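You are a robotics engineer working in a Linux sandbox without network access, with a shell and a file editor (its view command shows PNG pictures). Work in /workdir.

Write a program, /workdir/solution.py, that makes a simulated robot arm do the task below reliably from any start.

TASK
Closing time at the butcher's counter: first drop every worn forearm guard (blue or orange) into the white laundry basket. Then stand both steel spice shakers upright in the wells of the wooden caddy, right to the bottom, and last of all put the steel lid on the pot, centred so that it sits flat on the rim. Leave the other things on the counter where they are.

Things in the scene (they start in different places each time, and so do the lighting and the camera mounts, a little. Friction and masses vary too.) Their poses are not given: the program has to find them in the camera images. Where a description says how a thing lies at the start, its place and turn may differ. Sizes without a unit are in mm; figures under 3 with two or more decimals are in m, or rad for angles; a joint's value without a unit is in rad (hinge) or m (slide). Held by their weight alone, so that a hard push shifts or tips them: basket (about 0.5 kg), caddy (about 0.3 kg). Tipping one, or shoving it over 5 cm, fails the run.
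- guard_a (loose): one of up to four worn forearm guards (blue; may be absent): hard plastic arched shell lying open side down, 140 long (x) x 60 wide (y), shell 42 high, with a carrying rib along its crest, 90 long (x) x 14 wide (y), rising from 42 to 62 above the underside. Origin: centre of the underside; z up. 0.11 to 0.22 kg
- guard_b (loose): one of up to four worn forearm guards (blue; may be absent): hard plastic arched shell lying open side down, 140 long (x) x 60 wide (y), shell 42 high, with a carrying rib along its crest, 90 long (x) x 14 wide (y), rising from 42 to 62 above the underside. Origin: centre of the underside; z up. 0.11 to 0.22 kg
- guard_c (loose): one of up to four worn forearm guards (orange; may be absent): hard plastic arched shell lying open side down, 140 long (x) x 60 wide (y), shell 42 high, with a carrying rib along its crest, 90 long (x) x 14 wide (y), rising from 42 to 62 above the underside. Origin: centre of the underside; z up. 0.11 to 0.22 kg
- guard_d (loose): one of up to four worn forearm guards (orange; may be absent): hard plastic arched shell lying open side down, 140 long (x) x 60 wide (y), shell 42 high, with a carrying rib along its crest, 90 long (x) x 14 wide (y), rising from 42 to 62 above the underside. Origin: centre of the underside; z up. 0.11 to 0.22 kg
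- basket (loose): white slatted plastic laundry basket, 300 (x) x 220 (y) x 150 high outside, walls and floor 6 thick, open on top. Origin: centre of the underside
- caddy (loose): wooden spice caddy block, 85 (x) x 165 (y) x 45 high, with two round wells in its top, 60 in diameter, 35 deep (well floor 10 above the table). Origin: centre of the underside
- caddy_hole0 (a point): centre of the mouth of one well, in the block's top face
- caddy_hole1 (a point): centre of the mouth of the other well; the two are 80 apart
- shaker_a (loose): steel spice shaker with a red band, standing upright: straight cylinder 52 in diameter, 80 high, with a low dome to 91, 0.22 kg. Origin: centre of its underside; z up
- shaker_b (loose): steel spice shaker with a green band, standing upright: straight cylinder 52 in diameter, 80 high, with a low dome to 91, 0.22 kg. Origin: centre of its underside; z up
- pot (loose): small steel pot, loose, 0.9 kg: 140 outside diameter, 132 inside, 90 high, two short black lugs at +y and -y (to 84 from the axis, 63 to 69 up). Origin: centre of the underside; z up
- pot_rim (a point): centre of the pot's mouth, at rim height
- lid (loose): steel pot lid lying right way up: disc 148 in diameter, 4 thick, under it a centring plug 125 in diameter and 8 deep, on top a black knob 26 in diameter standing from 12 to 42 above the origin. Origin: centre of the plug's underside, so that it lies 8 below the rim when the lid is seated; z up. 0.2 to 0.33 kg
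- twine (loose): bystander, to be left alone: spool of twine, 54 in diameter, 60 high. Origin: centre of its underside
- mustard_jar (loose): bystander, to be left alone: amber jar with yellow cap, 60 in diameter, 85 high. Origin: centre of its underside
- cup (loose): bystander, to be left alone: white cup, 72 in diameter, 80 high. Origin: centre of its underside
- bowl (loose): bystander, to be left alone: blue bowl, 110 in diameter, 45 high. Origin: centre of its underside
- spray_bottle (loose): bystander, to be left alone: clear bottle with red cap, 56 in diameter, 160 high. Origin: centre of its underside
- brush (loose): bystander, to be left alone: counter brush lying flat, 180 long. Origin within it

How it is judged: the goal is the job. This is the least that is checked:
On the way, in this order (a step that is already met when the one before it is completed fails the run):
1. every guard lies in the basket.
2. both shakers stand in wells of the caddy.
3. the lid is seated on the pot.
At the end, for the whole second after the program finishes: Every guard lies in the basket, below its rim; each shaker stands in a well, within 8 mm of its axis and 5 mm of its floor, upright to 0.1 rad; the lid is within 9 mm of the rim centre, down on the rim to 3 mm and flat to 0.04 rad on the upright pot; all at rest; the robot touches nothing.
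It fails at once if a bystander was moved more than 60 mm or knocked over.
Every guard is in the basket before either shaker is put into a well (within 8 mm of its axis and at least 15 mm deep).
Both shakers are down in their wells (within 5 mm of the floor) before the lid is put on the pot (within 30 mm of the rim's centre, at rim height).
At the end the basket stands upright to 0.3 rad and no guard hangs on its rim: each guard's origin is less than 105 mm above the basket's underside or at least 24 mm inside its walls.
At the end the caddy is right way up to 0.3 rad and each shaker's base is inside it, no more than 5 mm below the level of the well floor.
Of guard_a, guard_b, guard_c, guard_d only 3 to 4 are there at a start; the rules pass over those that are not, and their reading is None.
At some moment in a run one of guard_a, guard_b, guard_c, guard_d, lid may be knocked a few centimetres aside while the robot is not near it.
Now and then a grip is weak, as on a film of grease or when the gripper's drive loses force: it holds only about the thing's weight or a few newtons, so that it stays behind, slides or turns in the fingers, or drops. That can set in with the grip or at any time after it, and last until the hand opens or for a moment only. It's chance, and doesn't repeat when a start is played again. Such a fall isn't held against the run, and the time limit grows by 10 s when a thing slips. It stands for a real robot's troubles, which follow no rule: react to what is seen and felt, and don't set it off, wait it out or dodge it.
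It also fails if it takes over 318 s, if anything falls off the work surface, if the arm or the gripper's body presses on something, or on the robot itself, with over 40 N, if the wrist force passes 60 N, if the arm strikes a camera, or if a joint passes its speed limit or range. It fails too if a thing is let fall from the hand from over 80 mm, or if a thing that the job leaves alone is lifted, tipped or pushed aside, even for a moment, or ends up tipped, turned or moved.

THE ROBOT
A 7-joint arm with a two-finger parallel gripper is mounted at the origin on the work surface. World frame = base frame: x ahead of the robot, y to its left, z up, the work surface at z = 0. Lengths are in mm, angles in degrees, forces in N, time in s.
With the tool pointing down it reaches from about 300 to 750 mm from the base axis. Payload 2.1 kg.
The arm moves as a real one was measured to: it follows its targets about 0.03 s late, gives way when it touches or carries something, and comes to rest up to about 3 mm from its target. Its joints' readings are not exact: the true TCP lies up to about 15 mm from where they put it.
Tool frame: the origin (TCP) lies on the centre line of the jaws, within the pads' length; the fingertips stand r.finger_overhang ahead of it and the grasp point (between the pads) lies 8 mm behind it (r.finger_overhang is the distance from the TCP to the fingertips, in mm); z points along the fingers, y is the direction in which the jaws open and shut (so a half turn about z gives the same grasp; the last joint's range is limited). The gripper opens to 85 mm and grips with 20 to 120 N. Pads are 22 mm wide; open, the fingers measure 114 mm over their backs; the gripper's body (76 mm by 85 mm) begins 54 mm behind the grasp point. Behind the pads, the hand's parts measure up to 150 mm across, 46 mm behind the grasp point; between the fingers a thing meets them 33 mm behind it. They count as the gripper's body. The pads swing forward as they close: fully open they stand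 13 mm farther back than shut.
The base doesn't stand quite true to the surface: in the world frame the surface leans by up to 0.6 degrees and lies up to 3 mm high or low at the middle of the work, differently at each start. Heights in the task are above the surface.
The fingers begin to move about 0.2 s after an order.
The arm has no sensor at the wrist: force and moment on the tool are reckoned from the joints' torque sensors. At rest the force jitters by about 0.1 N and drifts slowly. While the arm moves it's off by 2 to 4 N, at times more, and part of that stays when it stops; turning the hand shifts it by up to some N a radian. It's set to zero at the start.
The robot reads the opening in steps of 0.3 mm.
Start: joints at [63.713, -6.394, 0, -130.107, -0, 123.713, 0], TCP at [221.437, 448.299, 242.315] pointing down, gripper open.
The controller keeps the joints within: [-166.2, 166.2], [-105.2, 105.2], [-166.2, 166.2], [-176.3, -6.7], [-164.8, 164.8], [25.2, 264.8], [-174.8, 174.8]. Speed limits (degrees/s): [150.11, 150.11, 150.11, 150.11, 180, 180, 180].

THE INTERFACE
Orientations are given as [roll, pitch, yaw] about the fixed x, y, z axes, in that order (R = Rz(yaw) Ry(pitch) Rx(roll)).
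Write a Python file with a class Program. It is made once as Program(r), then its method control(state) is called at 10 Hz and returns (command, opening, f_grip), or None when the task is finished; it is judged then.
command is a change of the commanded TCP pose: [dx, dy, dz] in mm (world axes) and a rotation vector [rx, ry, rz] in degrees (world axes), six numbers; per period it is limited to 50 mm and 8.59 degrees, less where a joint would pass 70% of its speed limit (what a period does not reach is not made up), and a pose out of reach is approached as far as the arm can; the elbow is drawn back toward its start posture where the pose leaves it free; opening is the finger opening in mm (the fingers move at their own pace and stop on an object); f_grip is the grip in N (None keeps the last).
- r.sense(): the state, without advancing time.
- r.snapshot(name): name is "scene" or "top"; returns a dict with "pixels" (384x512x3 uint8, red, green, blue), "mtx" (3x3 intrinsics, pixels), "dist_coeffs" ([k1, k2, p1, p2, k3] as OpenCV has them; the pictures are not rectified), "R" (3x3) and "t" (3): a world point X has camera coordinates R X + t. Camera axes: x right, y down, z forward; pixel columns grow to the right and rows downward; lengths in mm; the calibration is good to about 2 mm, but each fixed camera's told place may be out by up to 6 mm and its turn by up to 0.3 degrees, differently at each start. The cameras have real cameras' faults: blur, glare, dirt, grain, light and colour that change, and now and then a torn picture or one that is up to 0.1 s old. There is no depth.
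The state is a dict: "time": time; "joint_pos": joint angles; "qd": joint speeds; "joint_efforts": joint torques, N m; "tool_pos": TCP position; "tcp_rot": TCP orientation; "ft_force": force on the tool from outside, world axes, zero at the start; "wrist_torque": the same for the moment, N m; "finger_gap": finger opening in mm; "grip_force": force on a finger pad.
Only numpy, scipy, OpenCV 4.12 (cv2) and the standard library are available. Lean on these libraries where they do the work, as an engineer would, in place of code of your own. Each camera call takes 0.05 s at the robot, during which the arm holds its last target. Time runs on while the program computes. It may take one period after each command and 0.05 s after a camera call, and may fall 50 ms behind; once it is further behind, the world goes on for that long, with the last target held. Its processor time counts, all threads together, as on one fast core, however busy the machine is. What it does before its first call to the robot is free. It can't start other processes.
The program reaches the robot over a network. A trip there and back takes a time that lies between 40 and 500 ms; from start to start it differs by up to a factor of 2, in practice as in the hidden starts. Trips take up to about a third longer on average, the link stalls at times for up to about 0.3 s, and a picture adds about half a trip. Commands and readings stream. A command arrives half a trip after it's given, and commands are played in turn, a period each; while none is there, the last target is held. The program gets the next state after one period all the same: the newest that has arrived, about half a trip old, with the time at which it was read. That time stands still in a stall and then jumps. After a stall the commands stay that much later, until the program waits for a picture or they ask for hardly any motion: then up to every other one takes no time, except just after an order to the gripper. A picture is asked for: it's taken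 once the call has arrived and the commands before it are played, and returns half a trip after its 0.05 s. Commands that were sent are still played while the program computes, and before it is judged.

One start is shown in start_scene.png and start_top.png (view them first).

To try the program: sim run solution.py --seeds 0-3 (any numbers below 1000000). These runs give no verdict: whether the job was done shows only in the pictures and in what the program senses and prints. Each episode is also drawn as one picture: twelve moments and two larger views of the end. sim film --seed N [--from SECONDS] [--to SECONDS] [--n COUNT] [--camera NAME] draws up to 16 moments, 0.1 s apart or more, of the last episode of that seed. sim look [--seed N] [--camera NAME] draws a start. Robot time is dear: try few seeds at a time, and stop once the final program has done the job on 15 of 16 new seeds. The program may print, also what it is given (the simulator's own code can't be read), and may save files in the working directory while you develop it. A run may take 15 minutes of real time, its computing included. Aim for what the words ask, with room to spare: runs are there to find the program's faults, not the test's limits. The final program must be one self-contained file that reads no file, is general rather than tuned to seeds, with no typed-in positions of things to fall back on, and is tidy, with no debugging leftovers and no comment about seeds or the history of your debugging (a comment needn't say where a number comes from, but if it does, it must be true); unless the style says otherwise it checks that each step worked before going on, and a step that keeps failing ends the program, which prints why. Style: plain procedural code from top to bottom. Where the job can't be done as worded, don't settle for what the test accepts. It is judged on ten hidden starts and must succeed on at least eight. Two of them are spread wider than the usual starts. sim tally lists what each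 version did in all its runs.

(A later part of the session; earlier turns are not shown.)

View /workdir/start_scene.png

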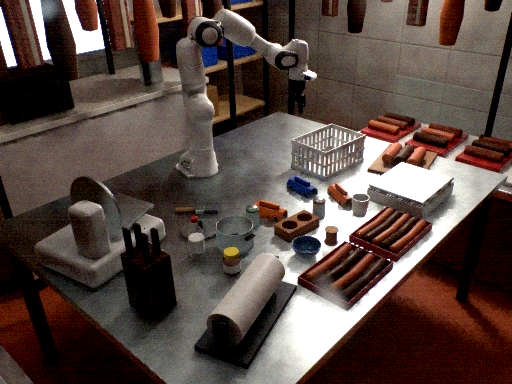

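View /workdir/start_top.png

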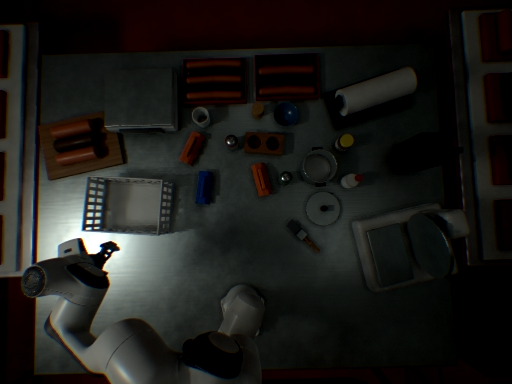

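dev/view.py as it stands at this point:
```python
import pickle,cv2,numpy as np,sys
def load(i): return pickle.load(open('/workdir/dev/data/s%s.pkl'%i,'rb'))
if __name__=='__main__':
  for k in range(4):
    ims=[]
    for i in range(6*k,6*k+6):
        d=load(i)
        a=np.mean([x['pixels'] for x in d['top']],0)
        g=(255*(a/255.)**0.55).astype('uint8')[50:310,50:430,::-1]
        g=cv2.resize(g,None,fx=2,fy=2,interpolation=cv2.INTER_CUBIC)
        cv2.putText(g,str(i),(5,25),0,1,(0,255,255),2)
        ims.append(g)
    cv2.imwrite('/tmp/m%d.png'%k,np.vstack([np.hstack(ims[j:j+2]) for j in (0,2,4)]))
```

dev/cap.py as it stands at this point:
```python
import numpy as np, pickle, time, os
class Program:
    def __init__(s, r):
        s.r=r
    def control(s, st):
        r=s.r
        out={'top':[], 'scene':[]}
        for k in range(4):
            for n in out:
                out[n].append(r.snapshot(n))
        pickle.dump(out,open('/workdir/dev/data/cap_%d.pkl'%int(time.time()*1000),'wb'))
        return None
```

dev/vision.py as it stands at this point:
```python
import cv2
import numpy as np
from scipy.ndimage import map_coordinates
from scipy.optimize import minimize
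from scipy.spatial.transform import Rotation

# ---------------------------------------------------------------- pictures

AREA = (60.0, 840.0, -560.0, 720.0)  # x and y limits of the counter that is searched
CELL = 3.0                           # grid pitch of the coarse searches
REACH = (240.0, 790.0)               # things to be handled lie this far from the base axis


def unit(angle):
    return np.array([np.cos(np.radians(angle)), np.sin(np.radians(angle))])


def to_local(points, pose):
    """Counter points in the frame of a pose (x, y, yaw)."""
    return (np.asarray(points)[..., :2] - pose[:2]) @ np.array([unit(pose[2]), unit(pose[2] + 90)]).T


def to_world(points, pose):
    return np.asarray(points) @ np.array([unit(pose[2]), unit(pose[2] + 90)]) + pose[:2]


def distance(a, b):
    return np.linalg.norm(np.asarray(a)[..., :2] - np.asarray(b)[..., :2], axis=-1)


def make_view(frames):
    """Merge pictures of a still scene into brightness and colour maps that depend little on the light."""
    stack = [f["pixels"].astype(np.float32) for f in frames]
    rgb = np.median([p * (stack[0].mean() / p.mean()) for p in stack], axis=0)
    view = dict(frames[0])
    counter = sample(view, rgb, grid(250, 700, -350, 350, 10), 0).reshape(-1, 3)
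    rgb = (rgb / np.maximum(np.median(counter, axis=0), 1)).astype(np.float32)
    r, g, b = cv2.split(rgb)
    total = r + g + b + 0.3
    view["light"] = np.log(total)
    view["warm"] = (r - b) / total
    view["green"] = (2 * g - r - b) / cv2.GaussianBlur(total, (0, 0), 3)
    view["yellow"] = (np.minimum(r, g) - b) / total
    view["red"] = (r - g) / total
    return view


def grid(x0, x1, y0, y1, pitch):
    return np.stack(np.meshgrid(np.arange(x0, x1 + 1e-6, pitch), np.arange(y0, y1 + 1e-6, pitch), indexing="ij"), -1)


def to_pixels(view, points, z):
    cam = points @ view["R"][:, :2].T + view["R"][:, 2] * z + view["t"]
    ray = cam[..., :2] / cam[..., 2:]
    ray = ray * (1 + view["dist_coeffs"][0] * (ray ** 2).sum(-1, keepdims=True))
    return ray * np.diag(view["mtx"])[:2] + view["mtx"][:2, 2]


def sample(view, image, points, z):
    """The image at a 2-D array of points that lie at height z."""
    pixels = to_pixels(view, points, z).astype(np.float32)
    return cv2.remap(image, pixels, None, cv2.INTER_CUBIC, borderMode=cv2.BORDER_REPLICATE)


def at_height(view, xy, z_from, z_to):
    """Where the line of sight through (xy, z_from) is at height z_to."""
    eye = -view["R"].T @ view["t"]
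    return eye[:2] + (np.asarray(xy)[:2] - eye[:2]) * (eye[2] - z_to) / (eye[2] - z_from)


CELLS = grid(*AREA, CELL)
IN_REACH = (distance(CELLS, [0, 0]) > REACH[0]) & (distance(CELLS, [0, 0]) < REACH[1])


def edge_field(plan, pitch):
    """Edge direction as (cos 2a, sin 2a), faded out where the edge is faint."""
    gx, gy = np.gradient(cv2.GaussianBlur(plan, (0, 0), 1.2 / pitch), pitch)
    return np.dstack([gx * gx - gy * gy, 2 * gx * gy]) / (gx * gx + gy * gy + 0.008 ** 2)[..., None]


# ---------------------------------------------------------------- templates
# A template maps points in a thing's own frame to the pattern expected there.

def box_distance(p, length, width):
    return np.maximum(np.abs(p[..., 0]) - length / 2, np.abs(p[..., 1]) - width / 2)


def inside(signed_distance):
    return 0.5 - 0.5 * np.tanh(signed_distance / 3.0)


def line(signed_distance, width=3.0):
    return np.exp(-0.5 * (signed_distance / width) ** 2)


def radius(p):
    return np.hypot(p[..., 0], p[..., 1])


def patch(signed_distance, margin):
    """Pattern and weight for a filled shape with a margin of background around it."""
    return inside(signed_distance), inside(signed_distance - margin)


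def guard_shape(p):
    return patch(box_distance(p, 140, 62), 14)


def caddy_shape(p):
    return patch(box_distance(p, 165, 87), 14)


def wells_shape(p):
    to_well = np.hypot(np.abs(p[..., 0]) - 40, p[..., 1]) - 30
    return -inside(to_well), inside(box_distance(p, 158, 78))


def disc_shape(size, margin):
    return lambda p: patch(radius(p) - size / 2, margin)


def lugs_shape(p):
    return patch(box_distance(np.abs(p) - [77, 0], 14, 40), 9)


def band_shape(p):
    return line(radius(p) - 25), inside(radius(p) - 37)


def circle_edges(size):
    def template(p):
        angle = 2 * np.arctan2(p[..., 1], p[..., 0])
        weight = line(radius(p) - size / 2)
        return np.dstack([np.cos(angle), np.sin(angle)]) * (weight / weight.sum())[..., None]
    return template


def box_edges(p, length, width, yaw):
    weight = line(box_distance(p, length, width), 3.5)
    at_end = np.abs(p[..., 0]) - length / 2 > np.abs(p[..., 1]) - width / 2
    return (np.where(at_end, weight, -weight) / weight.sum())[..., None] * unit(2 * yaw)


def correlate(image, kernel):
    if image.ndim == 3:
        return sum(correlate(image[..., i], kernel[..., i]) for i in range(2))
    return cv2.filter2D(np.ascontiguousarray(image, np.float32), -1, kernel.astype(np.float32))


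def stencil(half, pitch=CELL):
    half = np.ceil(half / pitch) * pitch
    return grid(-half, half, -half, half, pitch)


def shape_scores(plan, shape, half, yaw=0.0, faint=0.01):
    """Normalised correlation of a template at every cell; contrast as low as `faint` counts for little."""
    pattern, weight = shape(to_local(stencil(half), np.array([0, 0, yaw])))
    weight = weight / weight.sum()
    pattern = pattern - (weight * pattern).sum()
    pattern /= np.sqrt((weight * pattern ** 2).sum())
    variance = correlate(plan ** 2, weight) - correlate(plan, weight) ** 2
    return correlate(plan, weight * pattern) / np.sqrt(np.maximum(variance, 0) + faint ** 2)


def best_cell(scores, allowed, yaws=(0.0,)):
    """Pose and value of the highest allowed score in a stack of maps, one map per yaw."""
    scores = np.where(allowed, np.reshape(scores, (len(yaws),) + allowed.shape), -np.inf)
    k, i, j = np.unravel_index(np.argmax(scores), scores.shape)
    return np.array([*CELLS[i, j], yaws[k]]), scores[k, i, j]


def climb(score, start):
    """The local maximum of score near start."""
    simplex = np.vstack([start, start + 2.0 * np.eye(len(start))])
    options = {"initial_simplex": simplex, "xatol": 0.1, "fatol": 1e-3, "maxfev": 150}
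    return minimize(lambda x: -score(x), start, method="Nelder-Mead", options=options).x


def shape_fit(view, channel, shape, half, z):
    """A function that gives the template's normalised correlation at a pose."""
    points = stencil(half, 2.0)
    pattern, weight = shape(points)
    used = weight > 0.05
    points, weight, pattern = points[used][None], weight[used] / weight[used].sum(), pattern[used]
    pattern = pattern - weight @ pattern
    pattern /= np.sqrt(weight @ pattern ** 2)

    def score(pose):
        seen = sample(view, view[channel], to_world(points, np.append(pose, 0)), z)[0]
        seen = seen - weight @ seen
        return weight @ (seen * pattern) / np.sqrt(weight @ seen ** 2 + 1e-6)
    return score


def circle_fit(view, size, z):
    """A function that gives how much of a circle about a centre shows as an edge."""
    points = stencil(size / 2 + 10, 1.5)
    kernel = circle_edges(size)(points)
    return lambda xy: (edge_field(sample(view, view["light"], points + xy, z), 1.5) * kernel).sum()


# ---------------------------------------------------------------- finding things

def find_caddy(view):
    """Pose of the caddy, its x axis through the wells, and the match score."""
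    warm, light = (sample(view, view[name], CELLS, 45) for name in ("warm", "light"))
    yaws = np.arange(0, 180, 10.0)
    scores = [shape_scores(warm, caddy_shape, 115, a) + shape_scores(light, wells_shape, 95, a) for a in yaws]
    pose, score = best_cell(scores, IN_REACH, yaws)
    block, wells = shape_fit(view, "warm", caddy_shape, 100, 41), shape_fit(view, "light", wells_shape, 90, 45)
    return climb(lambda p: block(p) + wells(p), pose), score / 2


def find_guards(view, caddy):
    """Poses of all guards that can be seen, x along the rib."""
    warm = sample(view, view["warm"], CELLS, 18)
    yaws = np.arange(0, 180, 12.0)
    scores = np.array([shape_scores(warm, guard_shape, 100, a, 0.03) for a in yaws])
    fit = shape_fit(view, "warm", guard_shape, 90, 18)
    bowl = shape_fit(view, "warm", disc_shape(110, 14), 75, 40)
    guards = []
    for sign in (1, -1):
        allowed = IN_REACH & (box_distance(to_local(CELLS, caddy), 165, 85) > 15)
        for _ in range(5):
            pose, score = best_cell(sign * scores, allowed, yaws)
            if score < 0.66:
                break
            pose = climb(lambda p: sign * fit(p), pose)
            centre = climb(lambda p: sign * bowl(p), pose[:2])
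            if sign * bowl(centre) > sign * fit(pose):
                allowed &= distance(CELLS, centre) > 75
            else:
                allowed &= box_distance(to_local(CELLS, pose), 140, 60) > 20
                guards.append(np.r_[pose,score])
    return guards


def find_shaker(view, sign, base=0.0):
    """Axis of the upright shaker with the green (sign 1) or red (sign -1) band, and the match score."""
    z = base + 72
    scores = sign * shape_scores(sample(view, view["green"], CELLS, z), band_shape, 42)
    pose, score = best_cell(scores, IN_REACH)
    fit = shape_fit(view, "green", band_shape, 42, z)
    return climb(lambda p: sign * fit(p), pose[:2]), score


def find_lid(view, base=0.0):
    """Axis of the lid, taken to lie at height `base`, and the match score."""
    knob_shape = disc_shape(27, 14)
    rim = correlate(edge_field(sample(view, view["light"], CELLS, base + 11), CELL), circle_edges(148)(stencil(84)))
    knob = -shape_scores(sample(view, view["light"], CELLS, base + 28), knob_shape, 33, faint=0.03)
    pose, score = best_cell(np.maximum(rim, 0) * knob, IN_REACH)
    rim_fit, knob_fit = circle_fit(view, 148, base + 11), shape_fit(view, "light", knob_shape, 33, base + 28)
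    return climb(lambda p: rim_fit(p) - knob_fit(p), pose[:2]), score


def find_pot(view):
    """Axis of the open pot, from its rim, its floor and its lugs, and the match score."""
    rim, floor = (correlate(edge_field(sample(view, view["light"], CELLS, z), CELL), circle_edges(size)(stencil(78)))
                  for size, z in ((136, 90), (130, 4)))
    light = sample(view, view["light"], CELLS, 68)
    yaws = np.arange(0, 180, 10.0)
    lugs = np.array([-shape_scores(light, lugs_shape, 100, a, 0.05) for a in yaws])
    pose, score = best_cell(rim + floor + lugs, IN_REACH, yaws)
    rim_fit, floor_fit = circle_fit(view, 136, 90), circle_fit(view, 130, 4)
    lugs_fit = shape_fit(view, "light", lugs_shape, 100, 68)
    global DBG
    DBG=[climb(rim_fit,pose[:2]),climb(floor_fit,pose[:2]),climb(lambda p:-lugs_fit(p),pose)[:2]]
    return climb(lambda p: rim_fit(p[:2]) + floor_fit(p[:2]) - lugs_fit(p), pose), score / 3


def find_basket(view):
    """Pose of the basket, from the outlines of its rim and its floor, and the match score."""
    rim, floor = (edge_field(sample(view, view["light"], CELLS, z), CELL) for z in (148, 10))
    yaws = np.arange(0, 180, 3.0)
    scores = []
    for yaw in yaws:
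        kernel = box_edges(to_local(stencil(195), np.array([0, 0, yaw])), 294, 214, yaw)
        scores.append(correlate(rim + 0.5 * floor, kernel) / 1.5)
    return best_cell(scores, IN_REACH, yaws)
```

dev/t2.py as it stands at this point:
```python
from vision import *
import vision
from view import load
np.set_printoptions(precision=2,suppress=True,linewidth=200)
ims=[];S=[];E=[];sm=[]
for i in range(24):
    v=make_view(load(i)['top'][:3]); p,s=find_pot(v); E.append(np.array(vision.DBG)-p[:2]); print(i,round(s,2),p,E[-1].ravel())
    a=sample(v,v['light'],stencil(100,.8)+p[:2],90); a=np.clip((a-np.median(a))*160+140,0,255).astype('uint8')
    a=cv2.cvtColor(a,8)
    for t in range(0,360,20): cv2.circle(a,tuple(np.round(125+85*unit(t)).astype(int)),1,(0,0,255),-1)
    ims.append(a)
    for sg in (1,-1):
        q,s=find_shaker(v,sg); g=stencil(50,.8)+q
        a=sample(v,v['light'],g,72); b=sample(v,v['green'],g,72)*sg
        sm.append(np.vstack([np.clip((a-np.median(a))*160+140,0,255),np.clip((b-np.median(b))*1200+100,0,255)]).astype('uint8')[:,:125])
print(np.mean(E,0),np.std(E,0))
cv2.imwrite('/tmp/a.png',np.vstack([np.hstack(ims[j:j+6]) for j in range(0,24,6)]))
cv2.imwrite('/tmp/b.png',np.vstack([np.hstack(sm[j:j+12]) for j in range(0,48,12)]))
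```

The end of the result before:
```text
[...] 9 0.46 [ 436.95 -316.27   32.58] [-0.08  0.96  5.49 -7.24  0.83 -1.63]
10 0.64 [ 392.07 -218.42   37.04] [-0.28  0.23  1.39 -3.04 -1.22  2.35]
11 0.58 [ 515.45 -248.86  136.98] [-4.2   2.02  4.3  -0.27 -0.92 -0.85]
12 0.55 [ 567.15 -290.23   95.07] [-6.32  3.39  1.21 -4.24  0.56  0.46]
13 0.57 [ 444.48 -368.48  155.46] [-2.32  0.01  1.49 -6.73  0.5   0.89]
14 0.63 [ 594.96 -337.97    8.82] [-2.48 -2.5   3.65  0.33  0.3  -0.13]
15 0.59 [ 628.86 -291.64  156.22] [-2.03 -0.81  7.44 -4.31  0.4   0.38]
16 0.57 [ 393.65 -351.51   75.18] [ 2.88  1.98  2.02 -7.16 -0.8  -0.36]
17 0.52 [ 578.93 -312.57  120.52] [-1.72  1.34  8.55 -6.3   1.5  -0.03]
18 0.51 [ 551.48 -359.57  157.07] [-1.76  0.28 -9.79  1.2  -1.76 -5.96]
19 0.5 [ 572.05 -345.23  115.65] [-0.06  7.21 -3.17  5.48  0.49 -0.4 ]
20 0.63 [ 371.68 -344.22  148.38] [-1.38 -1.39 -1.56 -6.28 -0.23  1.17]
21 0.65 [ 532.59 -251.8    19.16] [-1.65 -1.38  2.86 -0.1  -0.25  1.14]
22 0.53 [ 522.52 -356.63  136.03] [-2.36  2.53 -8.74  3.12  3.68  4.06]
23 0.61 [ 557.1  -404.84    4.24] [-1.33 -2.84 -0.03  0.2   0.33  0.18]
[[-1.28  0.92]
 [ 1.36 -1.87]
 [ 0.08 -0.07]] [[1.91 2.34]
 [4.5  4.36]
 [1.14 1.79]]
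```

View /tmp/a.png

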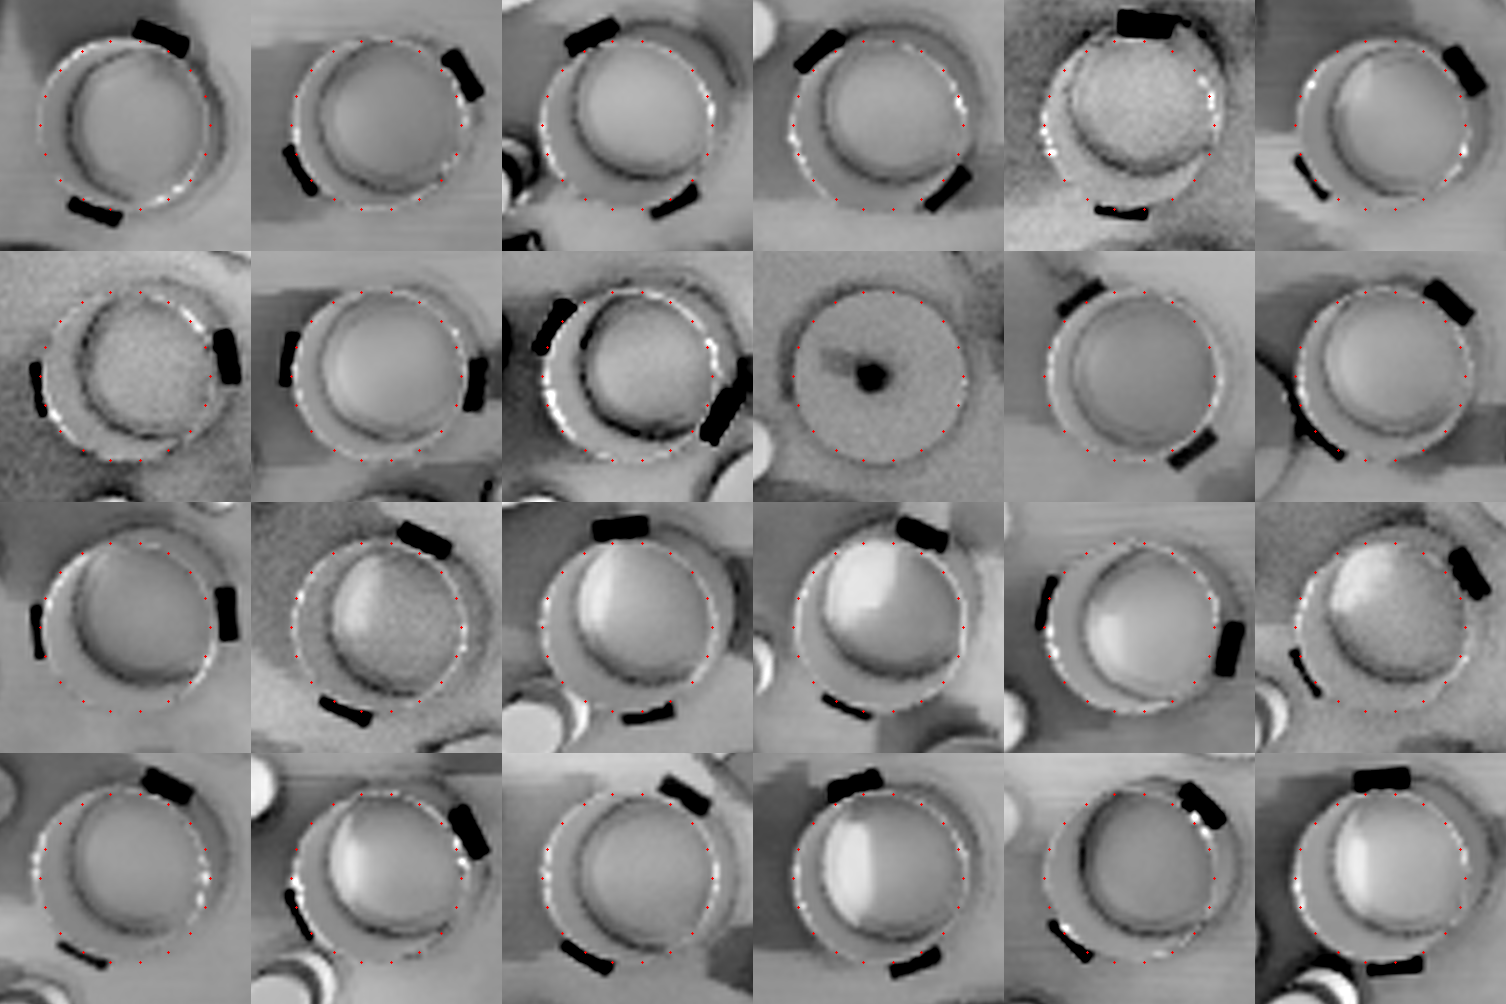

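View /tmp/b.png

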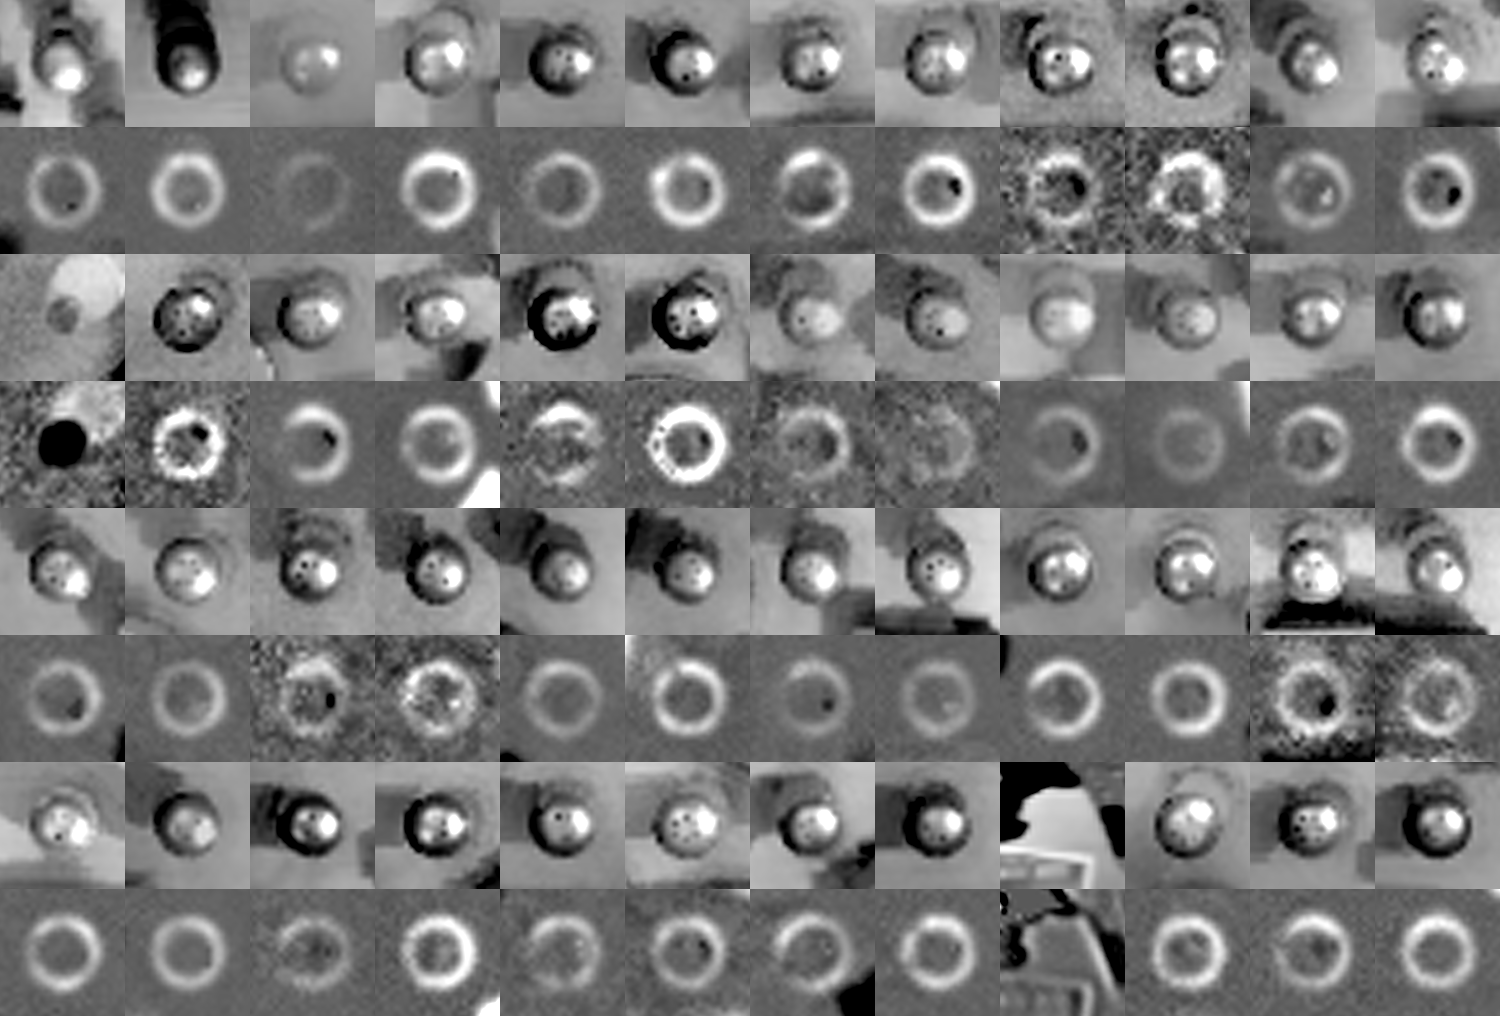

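```bash
cd /workdir/dev; python3 - <<'E'
s=open('vision.py').read()
def cut(s,a,b,new):
    i=s.index(a); j=s.index(b,i); return s[:i]+new+s[j:]
s=s.replace('''# ---------------------------------------------------------------- templates''','''def ridge_field(plan, pitch, faint):
    """Curvature (xx, xy, yy), positive across a bright line, levelled off above `faint`."""
    gx, gy = np.gradient(cv2.GaussianBlur(plan, (0, 0), 2.0 / pitch), pitch)
    (xx, xy), yy = np.gradient(gx, pitch), np.gradient(gy, pitch, axis=1)
    return -np.dstack([xx, xy, yy]) / np.sqrt(xx ** 2 + 2 * xy ** 2 + yy ** 2 + faint ** 2)[..., None]


# ---------------------------------------------------------------- templates''')
s=cut(s,'def band_shape','def box_edges','''def ring_kernel(p, size):
    c, s = np.moveaxis(p / np.maximum(radius(p), 1)[..., None], -1, 0)
    weight = line(radius(p) - size / 2, 1.8)
    return np.dstack([c * c, 2 * c * s, s * s]) * (weight / weight.sum())[..., None]


''')
s=s.replace("for i in range(2))","for i in range(image.shape[2]))")
s=cut(s,'def circle_fit','# ------','''def ring_scores(view, channel, size, z):
    """At every cell, how much of a circle about it shows as a bright (+1) or dark (-1) line."""
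    field = ridge_field(sample(view, view[channel], CELLS, z), CELL, FAINT_LINE[channel])
    return correlate(field, ring_kernel(stencil(size / 2 + 6), size))


def ring_fit(view, channel, size, z):
    """A function that gives the same score about any centre."""
    points = stencil(size / 2 + 12, 1.5)
    kernel = ring_kernel(points, size)
    return lambda xy: (ridge_field(sample(view, view[channel], points + xy, z), 1.5, FAINT_LINE[channel]) * kernel).sum()


''')
s=s.replace("REACH = (","FAINT_LINE = {\"light\": 0.003, \"green\": 0.001}\nREACH = (",1)
s=cut(s,'def find_shaker','def find_basket','''def find_shaker(view, sign, base=0.0):
    """Axis of the upright shaker with the green (sign 1) or red (sign -1) band, and the match score."""
    band = sign * ring_scores(view, "green", 51, base + 71)
    dome = shape_scores(sample(view, view["light"], CELLS, base + 80), disc_shape(34, 10), 33, faint=0.03)
    pose, score = best_cell(band + 0.5 * np.minimum(dome, 0.5), IN_REACH)
    global DBG
    DBG=best_cell(band + 0.5 * np.minimum(dome, 0.5), IN_REACH&(distance(CELLS,pose)>30))[1]
    fit = ring_fit(view, "green", 51, base + 71)
    return climb(lambda p: sign * fit(p), pose[:2]), score


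def find_lid(view, base=0.0):
    """Axis of the lid, taken to lie at height `base`, and the match score."""
    knob_shape = disc_shape(27, 14)
    rim = -ring_scores(view, "light", 150, base + 10)
    knob = -shape_scores(sample(view, view["light"], CELLS, base + 28), knob_shape, 33, faint=0.03)
    pose, score = best_cell(rim + knob, IN_REACH)
    rim_fit, knob_fit = ring_fit(view, "light", 150, base + 10), shape_fit(view, "light", knob_shape, 33, base + 28)
    global DBG
    DBG=best_cell(rim+knob, IN_REACH&(distance(CELLS,pose)>30))[1]/2, climb(lambda p: -rim_fit(p), pose[:2])-climb(lambda p: -knob_fit(p), pose[:2])
    return climb(lambda p: -rim_fit(p) - knob_fit(p), pose[:2]), score / 2


def find_pot(view):
    """Axis of the open pot, from its bright rim, the dark corner of its floor and its lugs, and the match score."""
    rings = ring_scores(view, "light", 136, 90) - ring_scores(view, "light", 130, 4)
    light = sample(view, view["light"], CELLS, 68)
    lugs = np.max([-shape_scores(light, lugs_shape, 100, a, 0.05) for a in np.arange(0, 180, 10.0)], axis=0)
    pose, score = best_cell(rings + lugs, IN_REACH)
    global DBG
    DBG=best_cell(rings+lugs, IN_REACH&(distance(CELLS,pose)>30))[1]/3, climb(ring_fit(view, "light", 136, 90), pose[:2])-climb(lambda p: -ring_fit(view, "light", 130, 4)(p), pose[:2])
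    return climb(ring_fit(view, "light", 136, 90), pose[:2]), score / 3


''')
open('vision.py','w').write(s)
E
cat > t2.py <<'E'
from vision import *
import vision
from view import load
np.set_printoptions(precision=2,suppress=True,linewidth=200)
ims=[];S=[];E=[];sm=[];prof={k:[] for k in ('rim','floor','lid','band')}
def pr(v,ch,c,z,rs): return sample(v,v[ch],c+rs[:,None,None]*unit(np.arange(0,360,5.)).T[None],z).mean(1)
for i in range(24):
    v=make_view(load(i)['top'][:3]); p,s=find_pot(v); d=vision.DBG; l,ls=find_lid(v); dl=vision.DBG
    print(i,'pot %.2f/%.2f'%(s,d[0]),d[1],'lid %.2f/%.2f'%(ls,dl[0]),dl[1],end=' '); E.append(np.r_[d[1],dl[1]])
    rs=np.arange(56,84,2.)
    prof['rim'].append(pr(v,'light',p,90,rs));prof['floor'].append(pr(v,'light',p,4,rs));prof['lid'].append(pr(v,'light',l,10,rs))
    a=sample(v,v['light'],stencil(100,.8)+p[:2],90); a=np.clip((a-np.median(a))*160+140,0,255).astype('uint8')
    a=cv2.cvtColor(a,8)
    for t in range(0,360,20): cv2.circle(a,tuple(np.round(125+85*unit(t)).astype(int)),1,(0,0,255),-1)
    ims.append(a)
    for sg in (1,-1):
        q,s=find_shaker(v,sg); print('sh %.2f/%.2f'%(s,vision.DBG),end=' '); prof['band'].append(sg*pr(v,'green',q,71,np.arange(18,34,1.)))
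    print()
print(np.mean(E,0),np.std(E,0)); print(rs)
for k in prof: print(k,100*(np.mean(prof[k],0)-np.mean(prof[k])))
cv2.imwrite('/tmp/a.png',np.vstack([np.hstack(ims[j:j+6]) for j in range(0,24,6)]))
E
python3 t2.py
```

View /tmp/a.png

```text
0 pot 0.63/0.29 [ 0.73 -0.99] lid 0.78/0.38 [ 1.94 -0.2 ] sh 0.97/0.57 sh 0.95/0.61 
1 pot 0.62/0.24 [-0.49 -0.54] lid 0.78/0.37 [-0.06  1.64] sh 0.60/0.53 sh 1.05/0.60 
2 pot 0.55/0.25 [2.96 1.18] lid 0.79/0.34 [-0.48  1.92] sh 0.89/0.56 sh 1.00/0.65 
3 pot 0.57/0.25 [1.7  0.44] lid 0.78/0.40 [0.41 2.14] sh 0.92/0.58 sh 0.95/0.62 
4 pot 0.38/0.29 [ 1.06 -6.77] lid 0.79/0.38 [-0.26  3.07] sh 1.01/0.56 sh 0.95/0.55 
5 pot 0.50/0.26 [ 2.29 -0.31] lid 0.80/0.48 [1.58 0.85] sh 0.90/0.58 sh 1.02/0.72 
6 pot 0.53/0.30 [0.25 2.44] lid 0.80/0.43 [-0.51  0.32] sh 0.69/0.56 sh 0.86/0.68 
7 pot 0.58/0.24 [-1.43  0.87] lid 0.71/0.42 [0.26 2.36] sh 0.91/0.63 sh 1.03/0.63 
8 pot 0.63/0.26 [ 0.85 -1.32] lid 0.76/0.39 [-0.53  1.31] sh 0.68/0.61 sh 1.04/0.65 
9 pot 0.46/0.27 [2.65 3.59] lid 0.73/0.39 [1.24 2.33] sh 0.90/0.53 sh 0.69/0.63 
10 pot 0.54/0.26 [ 0.57 -0.94] lid 0.76/0.39 [0.29 1.09] sh 0.86/0.53 sh 0.69/0.51 
11 pot 0.54/0.28 [0.1  1.78] lid 0.74/0.36 [0.31 1.2 ] sh 0.87/0.54 sh 1.01/0.60 
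12 pot 0.52/0.26 [4.06 1.1 ] lid 0.79/0.38 [1.05 1.5 ] sh 0.95/0.50 sh 0.93/0.54 
13 pot 0.60/0.27 [1.52 0.83] lid 0.79/0.36 [-0.05  1.4 ] sh 0.90/0.58 sh 0.98/0.54 
14 pot 0.51/0.28 [1.58 4.96] lid 0.75/0.37 [0.87 1.72] sh 0.91/0.59 sh 1.05/0.63 
15 pot 0.54/0.25 [2.21 0.27] lid 0.82/0.39 [1.32 0.87] sh 0.85/0.56 sh 0.85/0.51 
16 pot 0.52/0.27 [-1.34  1.15] lid 0.78/0.37 [-0.1   1.87] sh 1.03/0.72 sh 1.06/0.64 
17 pot 0.41/0.31 [2.07 3.56] lid 0.73/0.39 [0.54 1.01] sh 1.03/0.52 sh 0.99/0.55 
18 pot 0.53/0.28 [ 0.05 -0.87] lid 0.77/0.40 [0.31 0.54] sh 1.03/0.49 sh 0.99/0.53 
19 pot 0.46/0.27 [1.5  3.46] lid 0.86/0.41 [0.14 1.15] sh 0.86/0.52 sh 1.07/0.66 
20 pot 0.63/0.27 [0.45 3.68] lid 0.69/0.41 [-0.34  1.4 ] sh 0.87/0.53 sh 0.99/0.57 
21 pot 0.64/0.26 [-0.65  3.68] lid 0.76/0.36 [-0.22  1.19] sh 0.94/0.57 sh 1.02/0.61 
22 pot 0.51/0.29 [-2.87 -1.15] lid 0.83/0.39 [-1.03 -0.12] sh 0.65/0.60 sh 1.01/0.67 
23 pot 0.50/0.30 [0.93 5.44] lid 0.79/0.39 [-0.42  1.64] sh 0.99/0.54 sh 1.04/0.61 
[0.87 1.06 0.26 1.34] [1.52 2.57 0.73 0.75]
[56. 58. 60. 62. 64. 66. 68. 70. 72. 74. 76. 78. 80. 82.]
rim [  9.89  10.23  10.8   12.36  17.2   23.86  22.45   7.1  -13.09 -25.3  -26.69 -21.8  -15.86 -11.14]
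floor [  6.56   4.06   1.12  -3.73  -9.5  -12.81 -11.57  -7.24  -2.14   2.35   5.73   7.91   9.1   10.17]
lid [ 10.99  11.16  11.27  11.34  11.49  11.99  12.75  11.01   1.74 -13.59 -24.79 -24.98 -18.34 -12.05]
band [-2.41 -1.53 -0.59  0.33  1.17  1.84  2.25  2.38  2.17  1.68  0.94  0.06 -0.86 -1.74 -2.52 -3.17]
```

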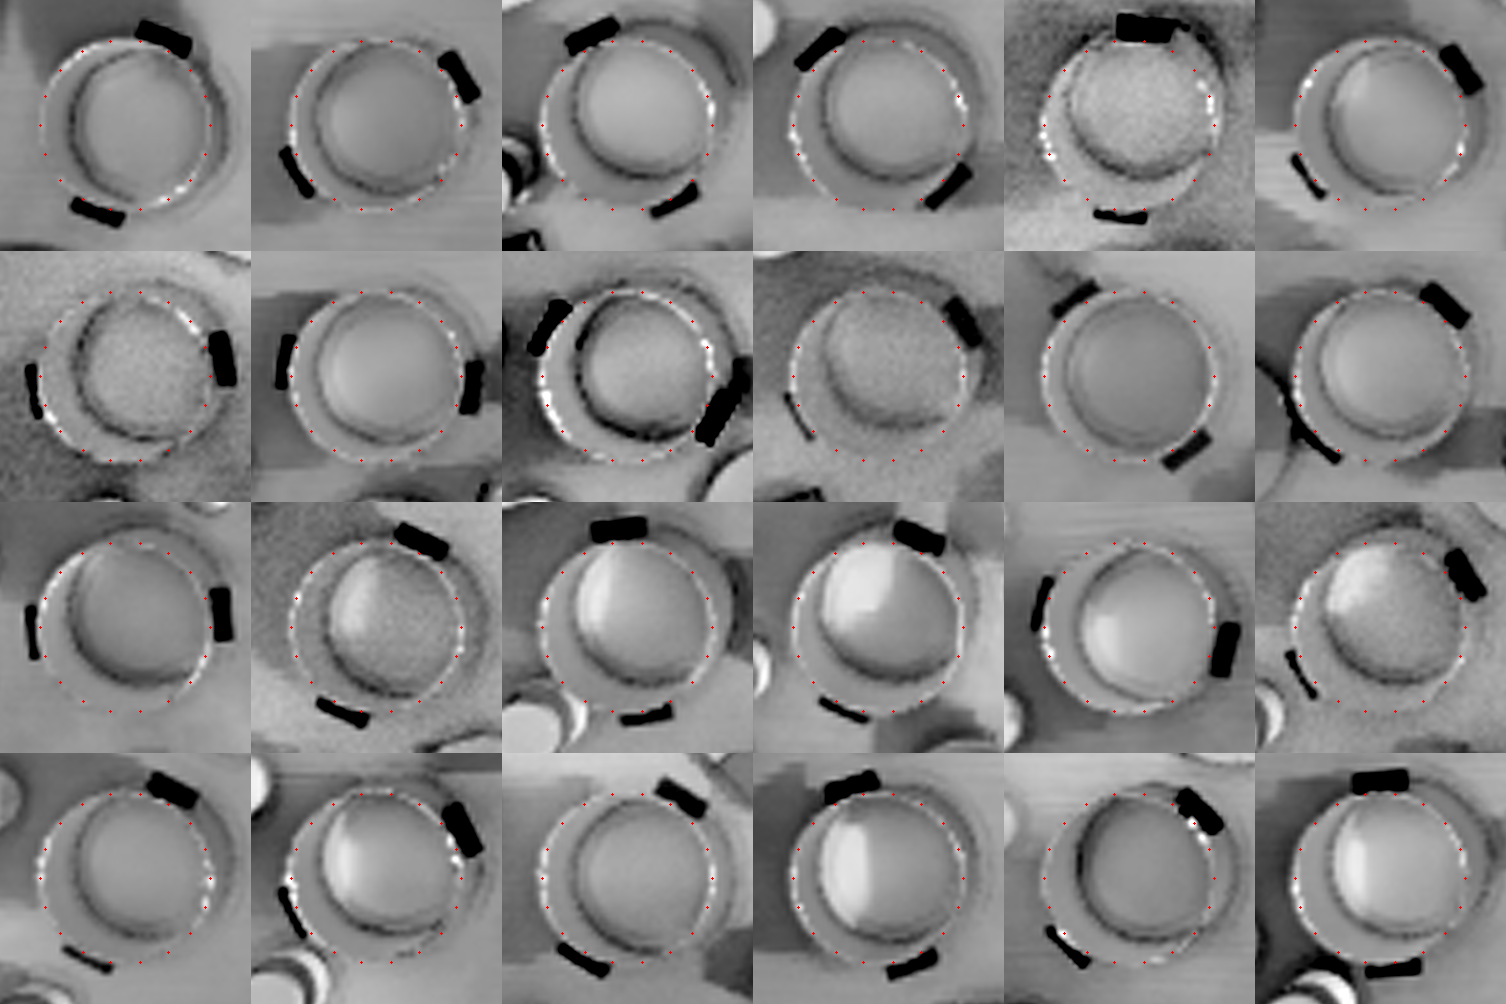

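```bash
cd /workdir; sed -i 's/range(4)/range(3)/' dev/cap.py; sim run dev/cap.py --seeds 24-63 | tail -1; cd dev; i=24; for f in $(ls data/cap_*.pkl); do mv $f data/s$i.pkl; i=$((i+1)); done
cat > t3.py <<'E'
from vision import *
from view import load
np.set_printoptions(precision=2,suppress=True,linewidth=200)
res=[]
for i in range(64):
    v=make_view(load(i)['top'][:3])
    dome = shape_scores(sample(v, v["light"], CELLS, 80), disc_shape(34, 10), 33, faint=0.03)
    ring=-ring_scores(v,'light',48,76)
    band=ring_scores(v,'green',50,71)
    w=np.abs(cv2.GaussianBlur(sample(v,v['warm'],CELLS,80),(0,0),4))
    row=[]
    for sg in (1,-1):
        s=sg*band+np.minimum(dome,.5)+np.minimum(ring,.4)-2*w
        p,sc=best_cell(s,IN_REACH); p2,sc2=best_cell(s,IN_REACH&(distance(CELLS,p)>30))
        f=lambda p:np.array([m[int(round((p[0]-60)/3)),int(round((p[1]+560)/3))] for m in (sg*band,dome,ring,w)])
        res.append((sc-sc2,i,sg,round(sc,2),p[:2],f(p),round(sc2,2),p2[:2],f(p2)))
res.sort(key=lambda r:r[0])
for r in res[:16]: print(*r[1:])
print(np.percentile([r[5] for r in res],[0,5,50,100],axis=0)); print(min(r[3] for r in res),max(r[6] for r in res))
E
python3 t3.py
```

```text
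40 run
38 1 1.11 [480.  10.] [0.23 0.5  0.55 0.01] 1.04 [249. 583.] [0.29 0.49 0.3  0.02]
6 1 0.99 [519. -59.] [0.25 0.37 0.41 0.01] 0.92 [ 507. -215.] [0.22 0.42 0.37 0.05]
6 -1 1.44 [ 519. -227.] [0.7  0.42 0.65 0.04] 1.35 [ 111. -329.] [0.46 0.53 0.6  0.01]
44 -1 1.19 [606.  -2.] [0.35 0.58 0.46 0.03] 1.09 [159. 586.] [0.23 0.49 0.39 0.01]
47 1 1.26 [ 483. -158.] [0.39 0.47 0.41 0.  ] 1.15 [633. -29.] [0.33 0.47 0.43 0.02]
51 -1 1.29 [ 513. -236.] [0.75 0.31 0.68 0.09] 1.13 [ 240. -272.] [0.25 0.61 0.43 0.01]
31 1 1.13 [585.  37.] [0.28 0.48 0.62 0.02] 0.95 [144. 562.] [0.19 0.51 0.35 0.04]
9 -1 1.35 [540. -50.] [0.47 0.57 0.72 0.01] 1.16 [222. 514.] [0.42 0.44 0.32 0.01]
47 -1 1.22 [684.  10.] [0.38 0.55 0.83 0.03] 1.01 [ 249. -224.] [0.12 0.62 0.42 0.  ]
45 -1 1.46 [ 555. -113.] [0.78 0.47 0.49 0.09] 1.24 [ 153. -260.] [0.39 0.71 0.65 0.02]
30 1 1.19 [ 525. -218.] [0.3  0.6  0.72 0.01] 0.96 [447.  10.] [0.2  0.46 0.31 0.  ]
61 -1 1.58 [501.  28.] [0.72 0.57 0.52 0.02] 1.35 [ 204. -311.] [0.46 0.68 0.59 0.01]
29 -1 1.5 [531. -95.] [0.76 0.46 0.67 0.06] 1.27 [ 198. -302.] [0.38 0.52 0.59 0.01]
10 -1 1.33 [510.  79.] [0.47 0.57 0.68 0.02] 1.1 [ 246. -311.] [0.23 0.62 0.48 0.02]
50 -1 1.5 [639.  76.] [0.72 0.53 0.75 0.06] 1.25 [ 159. -407.] [0.45 0.5  0.5  0.05]
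8 -1 1.55 [ 519. -191.] [0.79 0.51 0.7  0.07] 1.3 [ 258. -311.] [0.44 0.68 0.6  0.02]
[[0.23 0.31 0.27 0.  ]
 [0.35 0.4  0.41 0.  ]
 [0.73 0.51 0.64 0.02]
 [0.87 0.65 0.84 0.12]]
0.99 1.35
```

```bash
cd /workdir/dev; sed -i 's/    rgb = np.median(\[p \* (stack\[0\].mean() \/ p.mean()) for p in stack\], axis=0)/    stack = np.array([p * (stack[0].mean() \/ p.mean()) for p in stack])\n    middle = np.median(stack, axis=0)\n    rgb = middle + np.clip(stack - middle, -12, 12).mean(axis=0)/' vision.py
cat > t3.py <<'E'
from vision import *
from view import load
from multiprocessing import Pool
np.set_printoptions(precision=2,suppress=True,linewidth=200)
def sect(v,ch,size,z,sg,faint,blur=0):
    pl=sample(v, v[ch], CELLS, z)
    if blur: pl=cv2.GaussianBlur(pl,(0,0),blur)
    field = sg*ridge_field(pl, CELL, faint)
    p=stencil(size/2+6); k=ring_kernel(p,size); a=np.arctan2(p[...,1],p[...,0])
    return np.sort([correlate(field,k*(6*(np.floor((a+np.pi)/(np.pi/3)-1e-6)%6==j))[...,None]) for j in range(6)],0)
def one(i):
    v=make_view(load(i)['top']); res=[]
    dome = shape_scores(sample(v, v["light"], CELLS, 80), disc_shape(34, 10), 33, faint=0.03)
    ring=sect(v,'light',48,76,-1,.003)[:4].mean(0)
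    w=np.abs(cv2.GaussianBlur(sample(v,v['warm'],CELLS,80),(0,0),4))
    for sg in (1,-1):
        band=sect(v,'green',50,71,sg,.0003,.8)[:4].mean(0)
        s=band+np.minimum(dome,.45)+ring-2*w
        p,sc=best_cell(s,IN_REACH); p2,sc2=best_cell(s,IN_REACH&(distance(CELLS,p)>30))
        f=lambda p:np.array([m[int(round((p[0]-60)/3)),int(round((p[1]+560)/3))] for m in (band,dome,ring,w)])
        res.append((sc-sc2,i,sg,round(sc,2),p[:2],f(p),round(sc2,2),p2[:2],f(p2)))
    return res
cv2.setNumThreads(1)
res=sum(Pool(4).map(one,range(64)),[])
res.sort(key=lambda r:r[0])
for r in res[:14]: print(*r[1:])
print(np.percentile([r[5] for r in res],[0,5,50,100],axis=0)); print(min(r[3] for r in res),max(r[6] for r in res))
E
python3 t3.py
```

```text
47 1 1.03 [ 486. -158.] [0.15 0.41 0.47 0.  ] 1.01 [345. 253.] [0.24 0.41 0.37 0.  ]
45 -1 1.43 [ 555. -116.] [0.79 0.38 0.45 0.1 ] 1.39 [ 153. -260.] [0.45 0.71 0.53 0.02]
53 -1 1.53 [579. -32.] [0.82 0.51 0.3  0.02] 1.49 [ 201. -308.] [0.52 0.75 0.53 0.01]
7 -1 1.56 [528.  37.] [0.89 0.51 0.26 0.02] 1.32 [ 234. -311.] [0.45 0.69 0.44 0.01]
28 -1 1.61 [609. -17.] [0.9  0.46 0.37 0.05] 1.36 [ 258. -320.] [0.42 0.77 0.52 0.01]
61 -1 1.82 [501.  25.] [0.77 0.56 0.64 0.02] 1.56 [ 204. -311.] [0.59 0.68 0.53 0.01]
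60 -1 1.36 [573.  40.] [0.79 0.5  0.24 0.06] 1.1 [ 273. -317.] [0.33 0.64 0.39 0.03]
42 -1 1.64 [ 618. -188.] [0.87 0.47 0.41 0.04] 1.38 [ 222. -332.] [0.52 0.58 0.45 0.02]
6 -1 1.74 [ 522. -227.] [0.84 0.33 0.64 0.04] 1.47 [ 111. -329.] [0.54 0.53 0.48 0.  ]
43 -1 1.56 [ 486. -209.] [0.91 0.43 0.28 0.03] 1.27 [ 255. -239.] [0.47 0.46 0.37 0.01]
60 1 1.02 [687. -65.] [0.46 0.38 0.25 0.04] 0.71 [510. -62.] [0.23 0.45 0.1  0.03]
11 -1 1.8 [543.  13.] [0.86 0.55 0.54 0.03] 1.48 [267. 259.] [0.56 0.34 0.61 0.01]
41 -1 1.55 [ 477. -134.] [0.89 0.57 0.26 0.03] 1.22 [ 240. -161.] [0.4  0.7  0.39 0.01]
30 1 1.26 [ 525. -221.] [0.18 0.46 0.65 0.01] 0.91 [447.  10.] [0.25 0.46 0.21 0.  ]
[[0.15 0.31 0.08 0.  ]
 [0.34 0.39 0.25 0.  ]
 [0.83 0.5  0.55 0.02]
 [0.93 0.73 0.8  0.11]]
1.02 1.6
```

```bash
cd /workdir/dev; cat > t4.py <<'E'
from vision import *
from view import load
cases=[(47,486,-158),(30,525,-221),(38,480,10),(31,585,37),(6,519,-59),(44,606,-2),(60,687,-65),(53,579,-32),(53,201,-308),(3,530,-95)]
cols=[]
for i,x,y in cases:
    d=load(i); col=[]
    for n in ('top','scene'):
        v=make_view(d[n]); u=tuple(to_pixels(v,np.array([x,y],float),72)); 
        a=cv2.getRectSubPix(np.mean([f['pixels'] for f in d[n]],0).astype('float32'),(30,30),u); a=(a/a.max())**.7*255
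        col.append(a[...,::-1])
        b=cv2.getRectSubPix(v['green'],(30,30),u); col.append(np.dstack([np.clip((b-np.median(b))*1500+128,0,255)]*3))
    cols.append(cv2.resize(np.vstack(col).astype('uint8'),None,fx=5,fy=5,interpolation=cv2.INTER_NEAREST))
cv2.imwrite('/tmp/a.png',np.hstack(cols))
E
python3 t4.py
```

View /tmp/a.png

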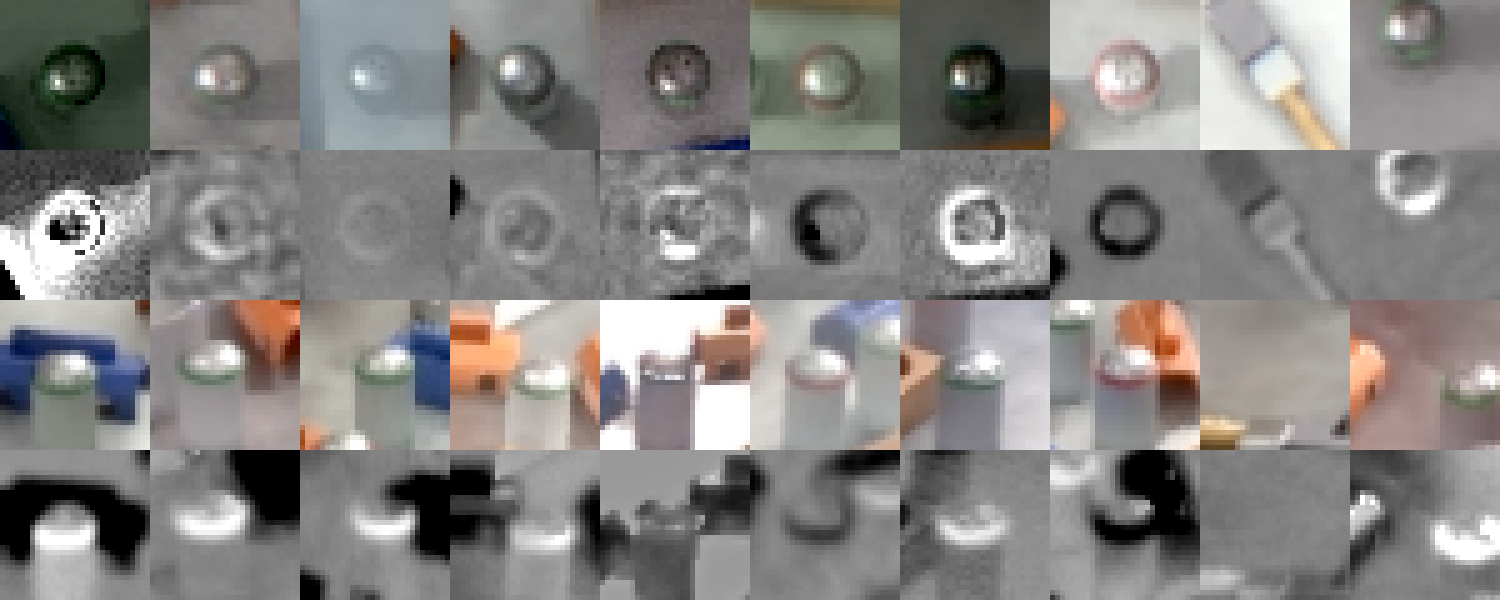

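```bash
cd /workdir/dev; cat > t3.py <<'E'
from vision import *
from view import load
from multiprocessing import Pool
import pickle
np.set_printoptions(precision=2,suppress=True,linewidth=200)
def circle_edges(v,size,z):
    p=stencil(size/2+8); angle = 2 * np.arctan2(p[..., 1], p[..., 0]); weight = line(radius(p) - size / 2,4)
    return correlate(edge_field(sample(v,v['light'],CELLS,z),CELL),np.dstack([np.cos(angle), np.sin(angle)]) * (weight / weight.sum())[..., None])
def one(i):
    v=make_view(load(i)['top'][:4]); 
    F=[np.abs(ring_scores(v,'green',50,76)), shape_scores(sample(v, v["light"], CELLS, 80), disc_shape(34, 10), 33, faint=0.03),-ring_scores(v,'light',48,78),circle_edges(v,50,78),np.abs(cv2.GaussianBlur(sample(v,v['warm'],CELLS,80),(0,0),4))]
    return np.array(F)
cv2.setNumThreads(1)
A=Pool(4).map(one,range(64))
for W in ([1,1,1,1,2],[1,1,.5,1,2],[1,1,1,2,2],[.5,1,1,1.5,2]):
  res=[]
  for i,F in enumerate(A):
    F=F.copy(); F[1]=np.minimum(F[1],.45); s=np.tensordot(np.array(W)*[1,1,1,1,-1],F,1); al=IN_REACH.copy(); o=[]
    for k in range(3):
        p,sc=best_cell(s,al); al&=distance(CELLS,p)>40; o.append((round(sc,2),p[:2],F[:,int(round((p[0]-60)/3)),int(round((p[1]+560)/3))]))
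    res.append((o[1][0]-o[2][0],i,o[1],o[2]))
  res.sort(key=lambda r:r[0]); print(W,min(r[2][0] for r in res),max(r[3][0] for r in res))
  for r in res[:5]: print(r[1],*r[2],*r[3])
E
python3 t3.py
```

```text
[1, 1, 1, 1, 2] 1.64 1.89
61 1.9 [ 609. -236.] [0.43 0.45 0.64 0.4  0.01] 1.89 [ 204. -311.] [0.56 0.45 0.58 0.31 0.01]
1 1.66 [582.  13.] [0.36 0.45 0.53 0.33 0.01] 1.6 [ 219. -299.] [0.28 0.45 0.58 0.3  0.  ]
38 1.64 [477.  10.] [0.22 0.45 0.6  0.4  0.01] 1.53 [ 246. -395.] [0.26 0.45 0.55 0.29 0.01]
45 1.9 [474. 127.] [0.5  0.42 0.51 0.55 0.04] 1.79 [ 153. -257.] [0.38 0.45 0.65 0.35 0.02]
6 1.91 [519. -62.] [0.31 0.41 0.66 0.56 0.01] 1.78 [ 111. -329.] [0.54 0.45 0.58 0.21 0.  ]
[1, 1, 0.5, 1, 2] 1.34 1.58
61 1.6 [ 204. -311.] [0.56 0.45 0.58 0.31 0.01] 1.58 [ 609. -236.] [0.43 0.45 0.64 0.4  0.01]
1 1.4 [582.  13.] [0.36 0.45 0.53 0.33 0.01] 1.32 [ 219. -302.] [0.32 0.45 0.55 0.3  0.01]
38 1.34 [477.  10.] [0.22 0.45 0.6  0.4  0.01] 1.26 [ 246. -395.] [0.26 0.45 0.55 0.29 0.01]
6 1.58 [519. -62.] [0.31 0.41 0.66 0.56 0.01] 1.49 [ 111. -329.] [0.54 0.45 0.58 0.21 0.  ]
45 1.65 [471. 127.] [0.5  0.45 0.47 0.55 0.04] 1.46 [ 153. -257.] [0.38 0.45 0.65 0.35 0.02]
[1, 1, 1, 2, 2] 2.0 2.24
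1 2.0 [582.  13.] [0.36 0.45 0.53 0.33 0.01] 1.93 [ 216. -299.] [0.28 0.45 0.54 0.34 0.01]
18 2.17 [ 474. -107.] [0.8  0.45 0.25 0.35 0.01] 2.06 [576. -89.] [0.21 0.08 0.82 0.76 0.28]
61 2.31 [ 609. -236.] [0.43 0.45 0.64 0.4  0.01] 2.2 [ 204. -311.] [0.56 0.45 0.58 0.31 0.01]
43 2.15 [ 486. -209.] [0.87 0.43 0.45 0.23 0.03] 2.03 [354. 268.] [0.48 0.28 0.4  0.45 0.02]
38 2.04 [477.  10.] [0.22 0.45 0.6  0.4  0.01] 1.82 [ 246. -398.] [0.25 0.45 0.54 0.3  0.01]
[0.5, 1, 1, 1.5, 2] 1.6 1.85
45 1.79 [ 555. -113.] [0.77 0.45 0.5  0.44 0.1 ] 1.78 [ 153. -257.] [0.38 0.45 0.65 0.35 0.02]
1 1.65 [582.  13.] [0.36 0.45 0.53 0.33 0.01] 1.62 [ 216. -299.] [0.28 0.45 0.54 0.34 0.01]
43 1.6 [ 486. -209.] [0.87 0.43 0.45 0.23 0.03] 1.56 [354. 268.] [0.48 0.28 0.4  0.45 0.02]
18 1.69 [ 219. -281.] [0.31 0.45 0.61 0.31 0.  ] 1.64 [ 477. -107.] [0.65 0.45 0.44 0.3  0.01]
11 1.73 [ 576. -122.] [0.67 0.45 0.28 0.45 0.01] 1.67 [267. 259.] [0.4  0.34 0.67 0.32 0.01]
```

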